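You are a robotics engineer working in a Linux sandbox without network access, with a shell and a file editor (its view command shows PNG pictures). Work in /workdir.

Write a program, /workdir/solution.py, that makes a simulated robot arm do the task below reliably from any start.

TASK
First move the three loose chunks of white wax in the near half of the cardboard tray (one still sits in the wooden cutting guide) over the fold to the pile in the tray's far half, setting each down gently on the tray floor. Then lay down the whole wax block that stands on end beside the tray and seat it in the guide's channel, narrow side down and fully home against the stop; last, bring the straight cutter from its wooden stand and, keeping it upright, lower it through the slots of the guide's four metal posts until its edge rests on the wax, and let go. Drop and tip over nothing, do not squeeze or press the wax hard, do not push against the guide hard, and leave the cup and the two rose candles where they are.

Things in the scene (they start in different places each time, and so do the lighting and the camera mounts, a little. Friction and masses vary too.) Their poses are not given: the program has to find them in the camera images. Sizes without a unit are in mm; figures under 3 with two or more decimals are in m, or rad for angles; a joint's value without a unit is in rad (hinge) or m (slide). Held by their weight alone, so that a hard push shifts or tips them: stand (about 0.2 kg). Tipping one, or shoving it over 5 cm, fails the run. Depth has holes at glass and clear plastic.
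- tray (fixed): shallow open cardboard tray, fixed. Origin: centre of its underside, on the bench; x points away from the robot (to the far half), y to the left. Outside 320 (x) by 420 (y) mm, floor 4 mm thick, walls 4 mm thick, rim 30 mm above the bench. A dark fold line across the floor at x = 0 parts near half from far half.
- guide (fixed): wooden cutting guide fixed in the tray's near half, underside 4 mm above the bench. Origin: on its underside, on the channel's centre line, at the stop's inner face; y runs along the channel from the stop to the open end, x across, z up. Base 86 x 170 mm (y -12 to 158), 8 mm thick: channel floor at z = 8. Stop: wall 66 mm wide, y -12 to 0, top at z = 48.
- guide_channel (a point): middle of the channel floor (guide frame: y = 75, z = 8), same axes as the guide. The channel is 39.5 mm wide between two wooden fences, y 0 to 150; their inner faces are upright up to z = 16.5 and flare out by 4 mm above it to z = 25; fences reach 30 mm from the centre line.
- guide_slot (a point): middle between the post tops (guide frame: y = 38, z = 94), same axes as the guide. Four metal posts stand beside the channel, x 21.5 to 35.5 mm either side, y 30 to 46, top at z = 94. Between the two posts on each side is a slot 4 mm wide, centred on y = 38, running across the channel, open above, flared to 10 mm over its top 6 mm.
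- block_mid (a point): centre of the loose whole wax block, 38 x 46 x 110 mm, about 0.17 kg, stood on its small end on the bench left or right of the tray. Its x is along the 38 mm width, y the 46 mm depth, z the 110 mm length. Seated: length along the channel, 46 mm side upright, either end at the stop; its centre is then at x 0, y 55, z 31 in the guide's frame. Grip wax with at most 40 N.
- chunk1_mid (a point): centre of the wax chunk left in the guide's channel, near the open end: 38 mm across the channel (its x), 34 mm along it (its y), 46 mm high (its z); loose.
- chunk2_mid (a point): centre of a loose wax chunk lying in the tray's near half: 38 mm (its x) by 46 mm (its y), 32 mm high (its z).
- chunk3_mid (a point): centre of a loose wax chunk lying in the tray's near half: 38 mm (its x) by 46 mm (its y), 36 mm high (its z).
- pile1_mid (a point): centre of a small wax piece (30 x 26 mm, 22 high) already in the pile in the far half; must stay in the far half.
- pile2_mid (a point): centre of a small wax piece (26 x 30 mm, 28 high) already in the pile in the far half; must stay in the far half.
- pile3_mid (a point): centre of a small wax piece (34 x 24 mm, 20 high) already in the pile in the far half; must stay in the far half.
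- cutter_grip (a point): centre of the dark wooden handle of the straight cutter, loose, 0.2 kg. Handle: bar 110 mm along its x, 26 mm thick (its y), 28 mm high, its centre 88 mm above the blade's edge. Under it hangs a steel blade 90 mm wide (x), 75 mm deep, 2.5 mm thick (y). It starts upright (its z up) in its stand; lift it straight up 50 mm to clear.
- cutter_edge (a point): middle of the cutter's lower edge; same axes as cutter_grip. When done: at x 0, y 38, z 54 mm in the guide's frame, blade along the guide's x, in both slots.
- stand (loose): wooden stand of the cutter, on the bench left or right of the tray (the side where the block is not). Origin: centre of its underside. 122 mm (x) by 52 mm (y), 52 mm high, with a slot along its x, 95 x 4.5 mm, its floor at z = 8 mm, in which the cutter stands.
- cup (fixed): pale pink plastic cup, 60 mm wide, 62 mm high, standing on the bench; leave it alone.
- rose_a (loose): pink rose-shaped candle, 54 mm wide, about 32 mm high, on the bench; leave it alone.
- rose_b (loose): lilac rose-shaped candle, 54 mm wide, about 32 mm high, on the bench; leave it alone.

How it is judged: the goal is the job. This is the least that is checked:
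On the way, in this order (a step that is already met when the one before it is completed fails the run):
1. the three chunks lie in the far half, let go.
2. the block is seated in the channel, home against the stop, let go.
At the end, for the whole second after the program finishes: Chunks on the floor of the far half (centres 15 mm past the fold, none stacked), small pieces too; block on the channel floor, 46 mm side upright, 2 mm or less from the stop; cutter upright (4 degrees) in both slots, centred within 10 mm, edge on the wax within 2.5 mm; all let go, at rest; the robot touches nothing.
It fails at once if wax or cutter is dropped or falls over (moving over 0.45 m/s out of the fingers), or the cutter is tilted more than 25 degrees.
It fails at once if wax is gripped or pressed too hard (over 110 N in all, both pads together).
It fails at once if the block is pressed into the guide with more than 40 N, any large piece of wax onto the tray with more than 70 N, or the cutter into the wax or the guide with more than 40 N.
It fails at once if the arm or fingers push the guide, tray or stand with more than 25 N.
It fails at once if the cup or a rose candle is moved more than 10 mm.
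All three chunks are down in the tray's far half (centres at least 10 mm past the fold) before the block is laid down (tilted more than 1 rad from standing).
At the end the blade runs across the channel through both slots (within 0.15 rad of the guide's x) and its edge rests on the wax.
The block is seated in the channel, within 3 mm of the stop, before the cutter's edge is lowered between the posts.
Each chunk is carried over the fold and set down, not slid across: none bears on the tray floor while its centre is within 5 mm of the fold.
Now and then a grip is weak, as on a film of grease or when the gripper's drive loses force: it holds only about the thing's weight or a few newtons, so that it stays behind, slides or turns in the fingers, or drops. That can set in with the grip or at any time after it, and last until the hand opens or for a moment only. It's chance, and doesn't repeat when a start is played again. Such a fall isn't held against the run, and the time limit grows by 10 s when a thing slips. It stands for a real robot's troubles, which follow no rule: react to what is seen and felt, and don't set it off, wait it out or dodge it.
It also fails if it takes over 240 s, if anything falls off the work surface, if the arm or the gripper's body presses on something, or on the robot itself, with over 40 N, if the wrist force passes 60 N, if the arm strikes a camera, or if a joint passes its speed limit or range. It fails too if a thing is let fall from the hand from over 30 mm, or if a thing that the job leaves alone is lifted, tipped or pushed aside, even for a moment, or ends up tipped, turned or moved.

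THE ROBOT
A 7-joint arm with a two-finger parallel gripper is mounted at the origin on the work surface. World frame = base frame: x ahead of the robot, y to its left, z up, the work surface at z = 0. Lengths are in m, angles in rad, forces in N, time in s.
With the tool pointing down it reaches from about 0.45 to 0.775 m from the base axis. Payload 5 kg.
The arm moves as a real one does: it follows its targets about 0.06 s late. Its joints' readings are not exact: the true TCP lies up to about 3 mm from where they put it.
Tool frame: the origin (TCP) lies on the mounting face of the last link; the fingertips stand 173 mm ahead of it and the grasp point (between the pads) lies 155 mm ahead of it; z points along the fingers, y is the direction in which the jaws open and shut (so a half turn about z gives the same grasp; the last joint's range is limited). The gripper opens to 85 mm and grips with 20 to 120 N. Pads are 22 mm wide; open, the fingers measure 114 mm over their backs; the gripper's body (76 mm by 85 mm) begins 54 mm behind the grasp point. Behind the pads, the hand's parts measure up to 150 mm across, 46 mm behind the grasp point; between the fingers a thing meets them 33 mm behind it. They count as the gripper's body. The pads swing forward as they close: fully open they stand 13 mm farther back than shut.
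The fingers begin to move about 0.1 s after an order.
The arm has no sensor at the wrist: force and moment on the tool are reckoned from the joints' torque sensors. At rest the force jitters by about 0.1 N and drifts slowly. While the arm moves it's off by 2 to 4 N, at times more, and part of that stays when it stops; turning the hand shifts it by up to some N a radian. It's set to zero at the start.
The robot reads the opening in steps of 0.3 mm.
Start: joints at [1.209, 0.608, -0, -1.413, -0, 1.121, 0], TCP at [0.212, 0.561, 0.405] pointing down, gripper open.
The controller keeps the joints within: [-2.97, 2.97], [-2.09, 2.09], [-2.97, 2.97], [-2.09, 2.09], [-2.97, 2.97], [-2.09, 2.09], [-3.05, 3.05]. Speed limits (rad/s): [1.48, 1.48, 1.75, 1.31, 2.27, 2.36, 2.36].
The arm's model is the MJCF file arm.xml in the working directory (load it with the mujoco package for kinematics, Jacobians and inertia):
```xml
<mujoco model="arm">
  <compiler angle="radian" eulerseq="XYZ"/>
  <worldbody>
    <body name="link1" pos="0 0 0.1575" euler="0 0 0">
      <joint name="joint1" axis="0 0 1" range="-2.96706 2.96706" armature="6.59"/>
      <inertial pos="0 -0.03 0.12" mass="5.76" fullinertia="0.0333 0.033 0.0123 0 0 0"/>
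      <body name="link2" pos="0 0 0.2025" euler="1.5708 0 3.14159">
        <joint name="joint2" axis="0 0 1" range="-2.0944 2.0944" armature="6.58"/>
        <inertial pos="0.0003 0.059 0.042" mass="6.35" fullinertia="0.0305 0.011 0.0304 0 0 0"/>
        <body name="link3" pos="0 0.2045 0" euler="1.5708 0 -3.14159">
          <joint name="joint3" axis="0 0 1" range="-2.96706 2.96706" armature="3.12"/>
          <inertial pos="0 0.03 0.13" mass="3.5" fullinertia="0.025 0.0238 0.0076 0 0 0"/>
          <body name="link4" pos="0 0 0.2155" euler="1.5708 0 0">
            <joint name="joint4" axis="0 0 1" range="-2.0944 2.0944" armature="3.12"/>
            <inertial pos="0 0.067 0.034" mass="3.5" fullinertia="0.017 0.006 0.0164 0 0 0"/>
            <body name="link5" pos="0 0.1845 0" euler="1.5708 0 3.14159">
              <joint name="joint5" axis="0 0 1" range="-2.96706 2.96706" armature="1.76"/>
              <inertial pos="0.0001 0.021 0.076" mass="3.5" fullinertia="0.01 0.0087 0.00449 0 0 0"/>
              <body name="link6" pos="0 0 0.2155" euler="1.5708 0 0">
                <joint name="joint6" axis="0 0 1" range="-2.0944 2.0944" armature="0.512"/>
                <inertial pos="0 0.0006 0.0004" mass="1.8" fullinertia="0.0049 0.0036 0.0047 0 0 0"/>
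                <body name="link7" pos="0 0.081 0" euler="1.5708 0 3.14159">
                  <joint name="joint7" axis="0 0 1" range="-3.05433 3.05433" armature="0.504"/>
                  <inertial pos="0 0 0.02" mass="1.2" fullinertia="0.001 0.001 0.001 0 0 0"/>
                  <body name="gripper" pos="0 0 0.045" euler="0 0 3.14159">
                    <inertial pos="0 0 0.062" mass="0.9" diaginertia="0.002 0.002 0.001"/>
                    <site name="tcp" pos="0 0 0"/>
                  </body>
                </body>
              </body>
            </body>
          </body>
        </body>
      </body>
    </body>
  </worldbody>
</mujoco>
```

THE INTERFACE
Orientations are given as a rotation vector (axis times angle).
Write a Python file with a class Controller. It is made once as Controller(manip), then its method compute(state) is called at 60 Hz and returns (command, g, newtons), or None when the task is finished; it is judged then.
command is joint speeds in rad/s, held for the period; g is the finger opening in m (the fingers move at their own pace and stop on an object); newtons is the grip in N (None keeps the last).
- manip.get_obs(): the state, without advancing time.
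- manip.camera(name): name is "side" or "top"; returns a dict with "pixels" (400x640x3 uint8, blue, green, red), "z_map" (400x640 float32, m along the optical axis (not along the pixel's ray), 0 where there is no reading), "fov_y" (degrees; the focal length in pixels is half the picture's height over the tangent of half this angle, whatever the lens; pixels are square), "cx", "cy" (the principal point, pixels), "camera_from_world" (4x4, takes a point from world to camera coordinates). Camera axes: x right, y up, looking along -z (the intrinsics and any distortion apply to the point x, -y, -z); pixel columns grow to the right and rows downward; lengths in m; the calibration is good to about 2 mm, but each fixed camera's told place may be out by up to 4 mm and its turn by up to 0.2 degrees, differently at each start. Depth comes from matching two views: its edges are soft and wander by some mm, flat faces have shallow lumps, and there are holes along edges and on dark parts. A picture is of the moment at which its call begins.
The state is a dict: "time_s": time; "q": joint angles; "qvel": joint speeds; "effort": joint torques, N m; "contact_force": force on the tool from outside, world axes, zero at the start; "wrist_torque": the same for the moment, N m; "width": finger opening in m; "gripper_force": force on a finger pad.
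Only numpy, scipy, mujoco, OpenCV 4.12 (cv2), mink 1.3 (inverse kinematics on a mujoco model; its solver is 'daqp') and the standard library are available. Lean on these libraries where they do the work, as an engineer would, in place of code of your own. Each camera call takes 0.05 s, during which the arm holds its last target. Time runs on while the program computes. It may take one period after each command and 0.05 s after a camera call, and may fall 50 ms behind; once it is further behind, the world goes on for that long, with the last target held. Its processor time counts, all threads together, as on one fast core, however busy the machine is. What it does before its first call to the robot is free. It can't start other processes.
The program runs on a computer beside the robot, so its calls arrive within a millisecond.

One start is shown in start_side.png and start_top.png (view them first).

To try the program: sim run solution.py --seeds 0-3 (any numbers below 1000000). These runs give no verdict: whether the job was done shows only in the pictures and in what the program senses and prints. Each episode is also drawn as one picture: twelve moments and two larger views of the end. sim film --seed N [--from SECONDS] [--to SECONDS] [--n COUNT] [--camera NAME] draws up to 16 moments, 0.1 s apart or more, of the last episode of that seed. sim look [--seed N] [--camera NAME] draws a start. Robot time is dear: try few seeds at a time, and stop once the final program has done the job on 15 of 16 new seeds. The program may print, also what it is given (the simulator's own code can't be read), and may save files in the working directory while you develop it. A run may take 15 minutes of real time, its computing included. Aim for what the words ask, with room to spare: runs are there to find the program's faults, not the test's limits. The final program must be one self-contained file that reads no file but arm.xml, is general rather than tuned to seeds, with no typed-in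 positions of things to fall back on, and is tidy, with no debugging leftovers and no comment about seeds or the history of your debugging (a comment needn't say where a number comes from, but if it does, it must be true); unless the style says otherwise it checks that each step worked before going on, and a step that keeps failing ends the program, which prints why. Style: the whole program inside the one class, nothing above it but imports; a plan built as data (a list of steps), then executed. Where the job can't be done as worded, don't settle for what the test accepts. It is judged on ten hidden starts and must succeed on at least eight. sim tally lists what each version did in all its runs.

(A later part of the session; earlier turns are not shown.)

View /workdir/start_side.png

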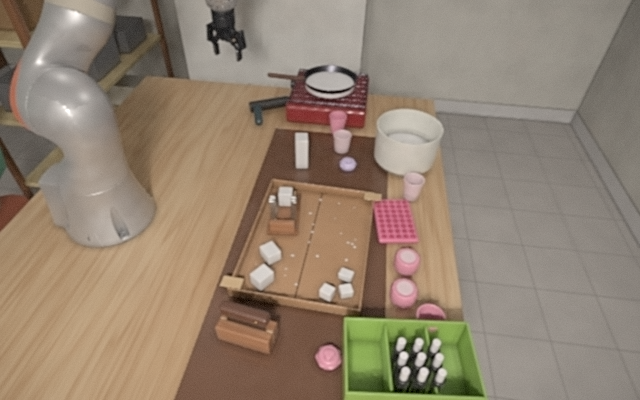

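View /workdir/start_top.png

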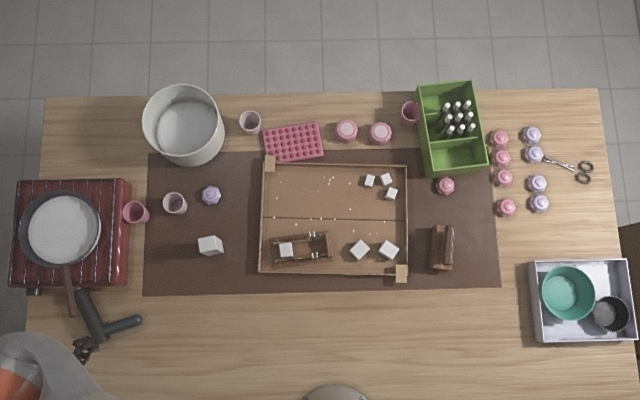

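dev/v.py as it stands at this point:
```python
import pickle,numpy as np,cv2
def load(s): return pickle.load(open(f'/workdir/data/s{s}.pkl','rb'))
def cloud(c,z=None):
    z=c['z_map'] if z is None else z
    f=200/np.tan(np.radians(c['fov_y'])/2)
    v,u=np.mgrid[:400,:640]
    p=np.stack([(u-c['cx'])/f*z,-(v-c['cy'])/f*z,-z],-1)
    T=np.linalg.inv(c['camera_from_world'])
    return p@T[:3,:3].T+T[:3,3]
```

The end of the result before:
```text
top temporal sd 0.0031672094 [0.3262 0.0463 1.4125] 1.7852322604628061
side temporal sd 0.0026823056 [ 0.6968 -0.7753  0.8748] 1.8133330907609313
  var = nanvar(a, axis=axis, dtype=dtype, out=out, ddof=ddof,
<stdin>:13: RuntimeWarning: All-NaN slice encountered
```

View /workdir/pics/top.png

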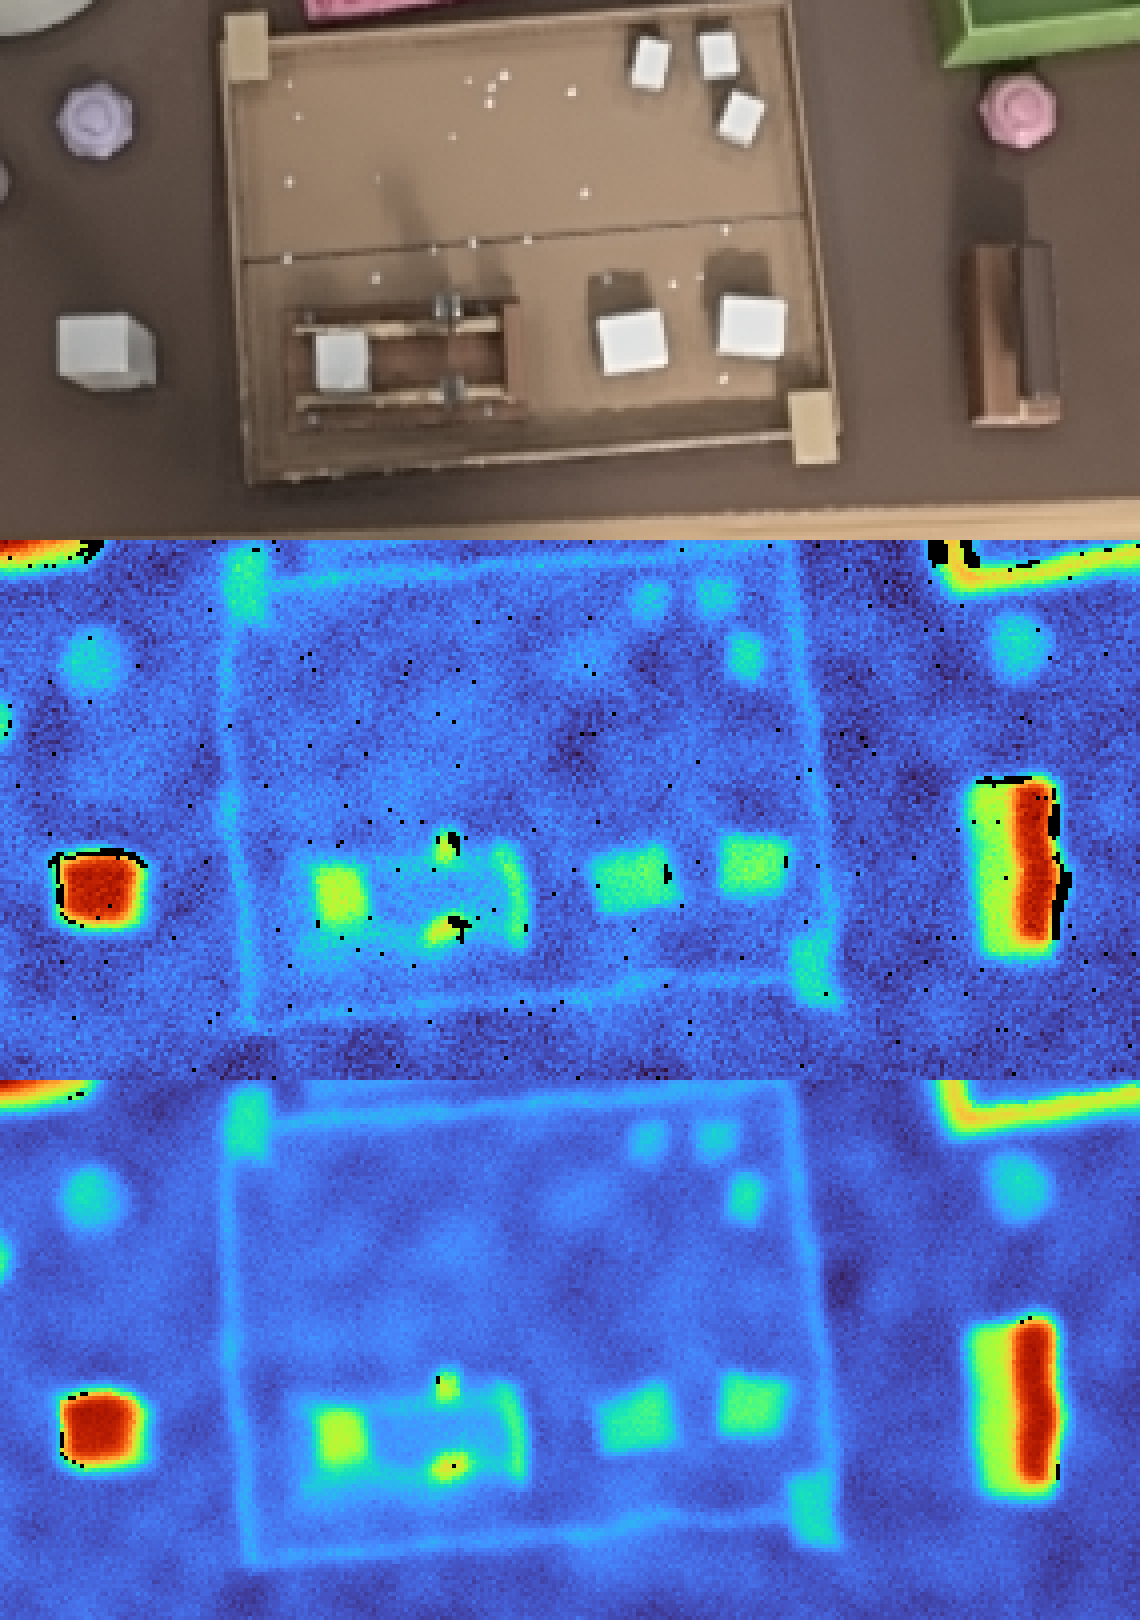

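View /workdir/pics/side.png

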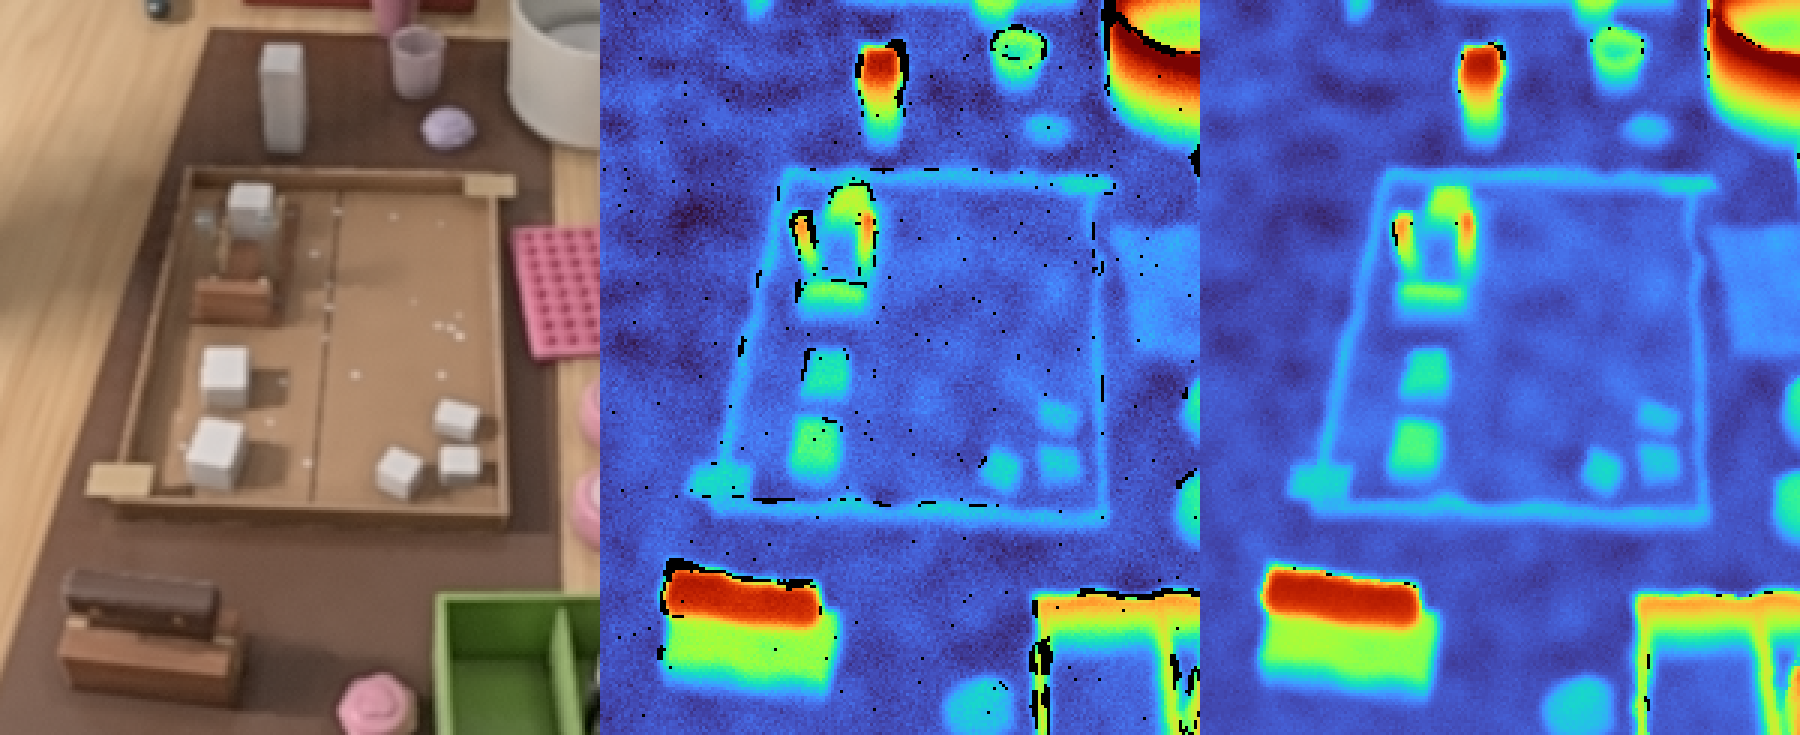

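```bash
cd /workdir; python - <<'E' 2>/dev/null
import sys; sys.path.insert(0,'dev')
from v import *
np.set_printoptions(precision=4,suppress=True)
def proj(c,p):
    T=c['camera_from_world'];q=T[:3,:3]@p+T[:3,3];f=200/np.tan(np.radians(c['fov_y'])/2)
    return int(c['cx']+f*q[0]/-q[2]),int(c['cy']+f*q[1]/q[2])
rows=[]
for s in (0,4,5,6):
    d=load(s);r=[]
    for cam,p in (('top',(.52,.1,.03)),('side',(.52,.1,.04)),('top',(.52,-.33 if s==4 else .33,.06)),('side',(.52,-.33 if s==4 else .33,.06))):
        u,v=proj(d[cam][0],np.array(p)); im=np.mean([x['pixels'] for x in d[cam]],0).astype(np.uint8)
        r.append(cv2.resize(im[v-36:v+36,u-44:u+44],None,fx=5,fy=5,interpolation=cv2.INTER_CUBIC))
    rows.append(np.hstack(r))
cv2.imwrite('pics/a.png',np.vstack(rows))
for s in range(12):
    d=load(s);o=[]
    for cam in('top','side'):
        Z=np.stack([x['z_map'] for x in d[cam]]); Z[Z==0]=np.nan
        P=cloud(d[cam][0],np.nanmean(Z,0)).reshape(-1,3); P=P[(abs(P[:,2])<.015)&(P[:,0]>.2)&(P[:,0]<.9)&(abs(P[:,1])<.7)]
        for t in (.008,.005,.005):
            A=np.c_[P[:,0]-.6,P[:,1],np.ones(len(P))]
            if t==.008: k=np.ones(len(P),bool)
            w=np.linalg.lstsq(A[k],P[k,2],rcond=None)[0]; k=abs(A@w-P[:,2])<t
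        o+=[np.degrees(w[0]),np.degrees(w[1]),w[2]*1e3,np.std((A@w-P[:,2])[k])*1e3]
    print(s,np.round(o,2))
E
```

View /workdir/pics/a.png

```text
0 [ 0.23  0.06 -0.46  2.28  0.13  0.14  1.66  2.02]
1 [0.11 0.24 3.96 2.29 0.25 0.03 2.33 2.09]
2 [ 0.36 -0.05  6.13  2.31  0.51  0.16  5.69  2.06]
3 [ 0.12 -0.1   3.76  2.31  0.34 -0.16 -2.39  2.09]
4 [ 0.07 -0.02 -1.66  2.3   0.27  0.16  1.72  2.09]
5 [0.1  0.01 6.6  2.31 0.33 0.15 1.58 2.04]
6 [ 0.17 -0.21  6.71  2.26  0.6   0.03  3.06  2.11]
7 [ 0.32 -0.04 -2.45  2.35  0.32  0.05  1.52  2.16]
8 [ 0.11  0.01  2.99  2.32  0.27 -0.06 -2.29  2.1 ]
9 [ 0.21 -0.02  4.88  2.3   0.25  0.21  3.88  2.07]
10 [0.17 0.08 0.08 2.33 0.35 0.21 0.57 2.15]
11 [ 0.07 -0.06 -2.47  2.36  0.28  0.1   8.28  2.1 ]
```

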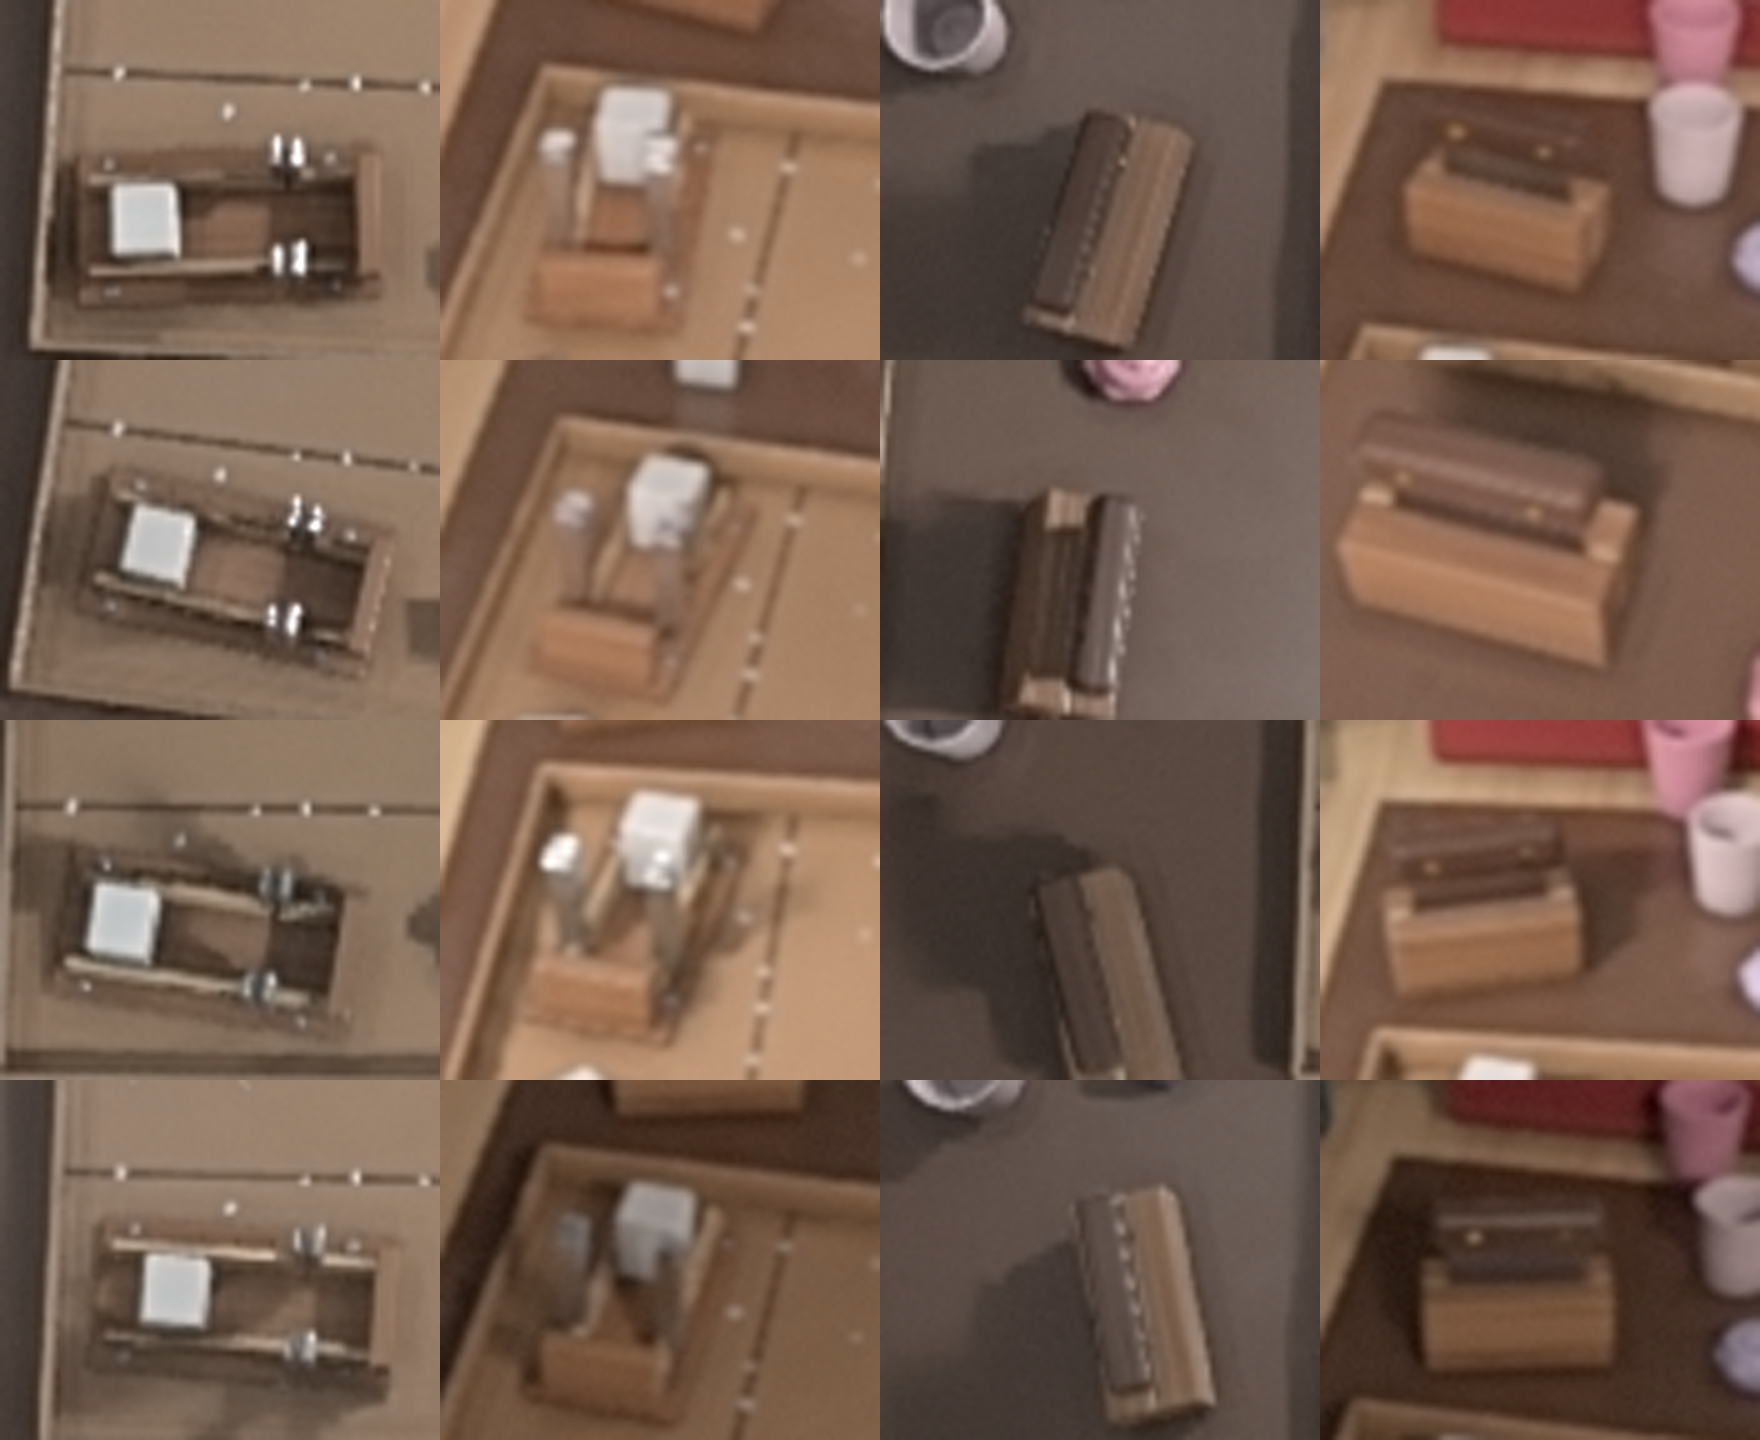

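```bash
cd /workdir; cat > dev/vis.py <<'E'
import itertools
import cv2
import numpy as np
from scipy.ndimage import map_coordinates
from scipy.optimize import minimize
from scipy.spatial.transform import Rotation

class Vis:
    CELL=0.003
    def __init__(self,manip):
        self.manip=manip
        cv2.setNumThreads(1)
        def boxes(*rows): return np.array(rows,float).reshape(-1,3,2).transpose(0,2,1)/1000
        self.tray_shape=boxes((-160,160,-210,210,0,4),(-160,-156,-210,210,0,30),(156,160,-210,210,0,30),(-160,160,-210,-206,0,30),(-160,160,206,210,0,30))
        self.guide_shape=boxes((-43,43,-12,158,0,8),(-33,33,-12,0,8,48),(-30,-21.75,0,150,8,25),(21.75,30,0,150,8,25),(-35.5,-21.5,30,46,8,94),(21.5,35.5,30,46,8,94))
        self.stand_shape=boxes((-61,61,-26,26,0,52),(-55,55,-13,13,82,110))
        self.offset=np.zeros(3); self.side_shift=np.zeros(3)
    @staticmethod
    def pose(p=(0,0,0),**turn):
        T=np.eye(4);T[:3,3]=p
        for ax,a in turn.items(): T[:3,:3]=T[:3,:3]@Rotation.from_euler(ax,a).as_matrix()
        return T
    @staticmethod
    def apply(T,p): return np.asarray(p)@T[:3,:3].T+T[:3,3]
    def photograph(self,name,count):
        shots=[self.manip.camera(name) for _ in range(count)]
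        s=shots[0]
        colour=np.mean([x['pixels'] for x in shots],0,dtype=np.float32)
        z=np.array([x['z_map'] for x in shots]);n=(z>0).sum(0)
        depth=z.sum(0)/np.maximum(n,1)
        f=200/np.tan(np.radians(s['fov_y'])/2)
        W=np.linalg.inv(s['camera_from_world'])
        v,u=np.mgrid[:400,:640]
        rays=np.stack([(u-s['cx'])/f,(s['cy']-v)/f,-np.ones(u.shape)],-1)@W[:3,:3].T
        pts=W[:3,3]+rays*depth[...,None]
        sub=pts[::4,::4].reshape(-1,3); sub=sub[(abs(sub[:,2])<.02)]
        A=np.c_[sub[:,:2],np.ones(len(sub))];k=np.ones(len(sub),bool)
        for _ in range(4):
            w=np.linalg.lstsq(A[k],sub[k,2],rcond=None)[0];k=abs(A@w-sub[:,2])<.005
        h=pts[...,2]-pts[...,:2]@w[:2]-w[2]
        pts=W[:3,3]+rays*((h-W[2,3])/rays[...,2])[...,None]
        sm=cv2.GaussianBlur(colour,(0,0),.6)
        return dict(colour=colour,smooth=sm,points=pts,valid=n>0,rays=rays,eye=W[:3,3],R=W[:3,:3],f=f,c=(s['cx'],s['cy']))
    def project(self,view,p):
        q=(p-view['eye'])@view['R']
        return np.stack([view['c'][0]-view['f']*q[...,0]/q[...,2],view['c'][1]+view['f']*q[...,1]/q[...,2]],-1)
    def relief(self,view,keep):
        p=view['points'][view['valid']&keep]
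        ij=np.round((p[:,:2]-(0.3,-0.6))/self.CELL).astype(int)
        ok=((ij>=0)&(ij<(200,400))).all(1)&(p[:,2]>-.02)
        idx=ij[ok,0]*400+ij[ok,1]
        n=np.bincount(idx,minlength=80000).reshape(200,400).astype(np.float32)
        s=np.bincount(idx,p[ok,2],80000).reshape(200,400).astype(np.float32)
        n,s=(cv2.GaussianBlur(a,(0,0),.8) for a in(n,s))
        return s/np.maximum(n,1e-3),(n>.25).astype(np.float32)
    def match(self,relief,shape,z,yaws,allowed,blur=.004):
        H,w=relief
        r=int(np.linalg.norm(shape[...,:2],axis=-1).max()/self.CELL)+8
        g=np.stack(np.mgrid[-r:r+1,-r:r+1],-1)*self.CELL
        cells=np.stack(np.mgrid[:200,:400],-1)*self.CELL+(0.3,-0.6)
        ok=allowed(cells)
        i,j=np.nonzero(ok);win=np.s_[i.min():i.max()+1,j.min():j.max()+1]
        big=np.s_[i.min():i.max()+1+2*r,j.min():j.max()+1+2*r]
        H,w=np.pad(H,r)[big],np.pad(w,r)[big]
        best=(-np.inf,None)
        for a in yaws:
            l=g@self.pose(z=a)[:2,:2]
            T=np.zeros(l.shape[:2],np.float32);M=T.copy()
            for lo,hi in shape:
                out=np.maximum(lo[:2]-l,l-hi[:2]).max(-1)
                T=np.maximum(T,(out<=0)*np.float32(hi[2]+z));M[out<.015]=1
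            T=cv2.GaussianBlur(T,(0,0),blur/self.CELL)*M
            cc=lambda a,b:cv2.matchTemplate(a,b,cv2.TM_CCORR)
            e=cc(w*H*H,M)-2*cc(w*H,T)+cc(w,T*T)
            s=1-e/(cc(w,T*T)+1e-6)
            s[~ok[win]|(cc(w,M)<.5*M.sum())]=-np.inf
            k=np.unravel_index(s.argmax(),s.shape)
            if s[k]>best[0]:best=(s[k],self.pose((*cells[win][k],z),z=a))
        return best
    def edges(self,view,shape,T,blockers=()):
        """visible edge pieces: points (n,4,3), image normals (n,2)"""
        segs=[]
        for lo,hi in shape:
            for ax in range(3):
                b,c=(ax+1)%3,(ax+2)%3
                n=max(1,round((hi[ax]-lo[ax])/.016))
                if hi[ax]-lo[ax]<.01: continue
                for pb,pc in itertools.product((lo[b],hi[b]),(lo[c],hi[c])):
                    p=np.zeros((n*4,3));p[:,ax]=np.linspace(lo[ax]+.003,hi[ax]-.003,n*4);p[:,b]=pb;p[:,c]=pc
                    segs.append(p.reshape(n,4,3))
        segs=np.concatenate(segs);w=self.apply(T,segs)
        seen=np.ones(len(segs),bool)
        for sh,B in [(shape,T),*blockers]:
            Bi=np.linalg.inv(B);p=self.apply(Bi,w)[:,:,None];d=self.apply(Bi,view['eye'])-p
            t0,t1=(sh[:,0]+1e-4-p)/d,(sh[:,1]-1e-4-p)/d
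            seen&=~(np.maximum(np.minimum(t0,t1).max(-1),0)<np.maximum(t0,t1).min(-1)).any((1,2))
        uv=self.project(view,w);t=uv[:,-1]-uv[:,0];L=np.linalg.norm(t,axis=1)
        seen&=L>1.5
        return segs[seen],(t[:,::-1]*(1,-1)/L[:,None])[seen]
    def contrast(self,view,pts,normals):
        uv=self.project(view,pts)
        n=.7*normals[:,None]
        sh=uv.shape[:-1]
        a,b=(cv2.remap(view['smooth'],(uv+s*n).reshape(-1,sh[-1]*sh[-2],2).astype(np.float32),None,cv2.INTER_CUBIC).reshape(*sh,3).mean(-2) for s in(1,-1))
        return np.sqrt(np.linalg.norm(a-b,axis=-1)+4).sum(-1)-2*len(normals)
    def refine(self,views,shape,T,reach,turn,blockers=()):
        mid=(shape[:,0].min(0)+shape[:,1].max(0))/2
        for k in range(2):
            E=[self.edges(v,shape,T,blockers) for v in views]
            c=self.apply(T,mid)
            def poses(x):
                P=np.tile(np.eye(4),(len(x),1,1));P[:,:3,:3]=Rotation.from_rotvec(x[:,2:]*(0,0,1)).as_matrix()
                P[:,:3,3]=c-P[:,:3,:3]@c;P[:,:2,3]+=x[:,:2]
                return P@T
            def score(x):
                P=poses(x)
                return sum(self.contrast(v,(s.reshape(-1,3)@P[:,:3,:3].transpose(0,2,1)+P[:,None,:3,3]).reshape(len(x),-1,4,3),n) for v,(s,n) in zip(views,E))
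            span=np.array([reach,reach,turn])
            if k==0:
                X=np.array(list(itertools.product(np.linspace(-1,1,9),repeat=3)))*span
                s=score(X);x=X[s.argmax()]
            else:
                x=np.zeros(3);G=np.array(list(itertools.product((-1,0,1),repeat=3)))*span/4
                for sc in 0.75**np.arange(1,14):
                    X=x+G*sc;s=score(X);x=X[s.argmax()]
            T=poses(x[None])[0]
        return T,s.max()/sum(len(n) for _,n in E)
E
cat > dev/t1.py <<'E'
import sys,time; sys.path.insert(0,'dev')
from v import *; from vis import Vis
np.set_printoptions(precision=1,suppress=True,linewidth=200)
class M:
    def __init__(s,d): s.d=d;s.i=0
    def camera(s,n): s.i+=1; return s.d[n][s.i%8]
xy=lambda T:np.array([T[0,3]*1e3,T[1,3]*1e3,np.degrees(np.arctan2(T[1,0],T[0,0]))])
ims=[];wm=[]
for s in range(12):
    V=Vis(M(load(s)));t0=time.time()
    top=V.photograph('top',6);side=V.photograph('side',6);t1=time.time()
    c=top['colour'];white=(c[...,0]>.88*c[...,2])&(c[...,1]>.93*c.max(-1))&(top['points'][...,2]>.012)&(c.min(-1)>90)
    wm.append(np.where(white[...,None],255,c*.6).astype(np.uint8)[90:340,100:540])
    R=V.relief(top,np.ones((400,640),bool))
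    ridge=np.clip(cv2.morphologyEx(R[0],cv2.MORPH_TOPHAT,np.ones((9,9))),0,.015)
    sc,tray=V.match((ridge,R[1]),V.tray_shape[1:],0,np.radians(np.arange(-20,21,1.)),lambda p:(abs(p[...,1])<.3)&(abs(p[...,0]-.6)<.2),.004)
    tray2,q=V.refine([top],V.tray_shape,tray,.006,.02);tray3,_=V.refine([side],V.tray_shape,tray,.012,.02)
    ti=np.linalg.inv(tray2)
    loc=lambda p:p@ti[:2,:2].T+ti[:2,3]
    R2=V.relief(top,~cv2.dilate(white.astype(np.uint8),np.ones((5,5))).astype(bool)|True)
    gs=np.concatenate([V.guide_shape,[[(-.019,.105,.008),(.019,.139,.054)]]])
    sg,g=V.match(R2,gs,.004,np.radians(np.arange(0,360,4.)),lambda p:(abs(loc(p)[...,0]+.08)<.08)&(abs(loc(p)[...,1])<.2))
    g2,qg=V.refine([top],V.guide_shape,g,.008,.08,[(gs[-1:],g)]);g3,_=V.refine([side],V.guide_shape,g2,.012,.04,[(gs[-1:],g)])
    ss,st=V.match(R,V.stand_shape,0,np.radians(np.arange(-90,90,5.)),lambda p:(abs(loc(p)[...,0])<.2)&(abs(abs(loc(p)[...,1])-.35)<.13))
    s2,qs=V.refine([top],V.stand_shape,st,.008,.1);s3,_=V.refine([side],V.stand_shape,s2,.012,.06)
    print(s,'t %.2f %.2f'%(t1-t0,time.time()-t1),'tray %.2f'%sc,xy(tray2),xy(tray)-xy(tray2),xy(tray3)-xy(tray2))
    print('     guide %.2f'%sg,xy(g2),xy(g)-xy(g2),xy(g3)-xy(g2),' stand %.2f'%ss,xy(s2),xy(st)-xy(s2),xy(s3)-xy(s2))
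    r=[]
    for v,sh,T in((top,V.guide_shape,g2),(top,V.stand_shape,s2)):
        u0=V.project(v,V.apply(T,sh.mean((0,1)))).astype(int)-(36,28)
        im=cv2.resize(np.clip(v['colour'][u0[1]:u0[1]+56,u0[0]:u0[0]+72]*1.4,0,255).astype(np.uint8),None,fx=5,fy=5,interpolation=cv2.INTER_CUBIC)
        for p in V.project(v,V.apply(T,V.edges(v,sh,T)[0])).reshape(-1,2): cv2.circle(im,tuple(((p-u0+.5)*5).astype(int)),1,(0,255,0),-1)
        r.append(im)
    ims.append(np.hstack(r))
cv2.imwrite('pics/a.png',np.vstack([np.hstack(ims[i:i+2]) for i in range(0,12,2)]))
cv2.imwrite('pics/b.png',np.vstack([np.hstack(wm[i:i+3]) for i in range(0,12,3)]))
E
python dev/t1.py
```

View /workdir/pics/a.png

View /workdir/pics/b.png

```text
0 t 0.16 4.86 tray 0.65 [580.8 -11.   -2.9] [ 4.2  2.  -0.1] [-3.6  0.7 -0.1]
     guide 0.92 [501.7  25.4  -0.2] [2.3 1.6 0.2] [-1.7  0.5  2.1]  stand 0.95 [501.5 336.6 -15.3] [-0.5  2.4  0.3] [-5.9  2.8 -1.5]
1 t 0.06 3.79 tray 0.70 [571.6  30.2   2.2] [ 1.4 -0.2  0.8] [7.2 8.  0.4]
     guide 0.89 [483.7  46.    0.1] [ 8.3 -1.   3.9] [  9.1 -13.2   1.8]  stand 0.95 [ 483.2 -311.    -1.9] [ 5.8 -4.  -3.1] [  4.5 -10.5  -0.4]
2 t 0.11 4.30 tray 0.66 [577.9 -10.6  -2.4] [ 1.1 -1.4 -0.6] [-0.7  3.8  0.2]
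     guide 0.93 [495.   21.4 -12.1] [ 6.  -0.4  4.1] [1.3 0.1 1.2]  stand 0.95 [491.7 328.8   7.2] [ 3.3  4.2 -2.2] [-3.6  3.2 -0.7]
3 t 0.07 4.73 tray 0.64 [570.2 -17.    0.5] [2.8 2.  0.5] [ 2.4  3.  -0.1]
     guide 0.89 [480.3   3.4  -6.8] [ 5.7 -3.4  2.8] [ 4.1 -0.4  1.1]  stand 0.97 [504.9 314.2  21. ] [ 2.1  3.8 -1. ] [0.4 2.3 1.3]
4 t 0.07 4.56 tray 0.63 [578.2  -0.2  -2.7] [ 0.8 -2.8 -0.3] [1.4 1.8 0.4]
     guide 0.92 [495.   21.6 -10.2] [ 3.  -0.6  2.2] [ 5.2 11.5  1.4]  stand 0.96 [ 487.7 -321.6   -6.4] [ 1.3 -2.4  1.4] [3.1 1.5 0.4]
5 t 0.08 4.28 tray 0.68 [577.7  16.4  -1.5] [ 1.3 -1.4 -0.5] [4.3 2.3 0.3]
     guide 0.93 [489.3  37.4  -9.5] [ 2.7 -1.4  1.5] [-0.3 -5.5 -0.5]  stand 0.97 [477.9 335.7  14.6] [-0.9  3.3  0.4] [-4.3  7.1  0.7]
6 t 0.08 4.38 tray 0.63 [574.7 -10.7  -0.5] [1.3 1.7 0.5] [-0.5  6.6 -0.1]
     guide 0.84 [497.8  16.1  -4.1] [ 0.2 -1.1  0.1] [5.6 3.4 0.6]  stand 0.95 [500.6 315.8  13.5] [ 0.4  2.2 -3.5] [ 3.7  5.4 -0.5]
7 t 0.08 4.55 tray 0.64 [576.3  17.2  -1.5] [-0.3  0.8 -0.5] [-1.2  4.4 -0.1]
     guide 0.89 [490.5  51.4   3.4] [ 1.5 -0.4  0.6] [-1.2  4.4  1.8]  stand 0.93 [ 486.1 -330.2    2.5] [-0.1  0.2 -2.5] [-3.1  3.4  0.5]
8 t 0.09 4.49 tray 0.69 [573.2  21.5   1.5] [ 2.8 -0.5  0.5] [ 0.6 -0.8 -0. ]
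     guide 0.88 [493.4  39.6  -1. ] [ 1.6 -0.6  1. ] [ 1.7 -4.1  0.9]  stand 0.96 [480.1 324.2  -3.7] [ 2.9  2.8 -1.3] [-1.4 -2.4  0.1]
9 t 0.09 4.39 tray 0.67 [585.  -10.2   1.4] [ 3.   1.2 -0.4] [-4.5  2.5  0.2]
     guide 0.89 [501.1  20.3   7.8] [8.9 0.7 4.2] [-6.   0.6  1.8]  stand 0.97 [481.1 325.6  13.4] [1.9 4.4 1.6] [-10.5   5.2  -1.4]
10 t 0.08 4.79 tray 0.65 [581.4 -14.7  -2.3] [ 3.6 -0.3 -0.7] [-0.8  7.6  0.2]
     guide 0.88 [499.9   0.7   3.9] [ 1.1 -0.7  0.1] [-3.4  7.8  1.3]  stand 0.95 [ 498.4 -323.4   18.6] [ 2.6 -0.6  1.4] [-3.8 11.2  1.6]
11 t 0.08 4.88 tray 0.66 [564.9  -1.8  -2.7] [ 2.1 -1.2 -0.3] [7.  4.3 0. ]
     guide 0.92 [475.8  35.6  -9.9] [4.2 0.4 1.9] [10.2  4.8  1. ]  stand 0.95 [ 497.8 -332.3   12.9] [ 0.2 -0.7  2.1] [3.8 1.8 0.4]
```

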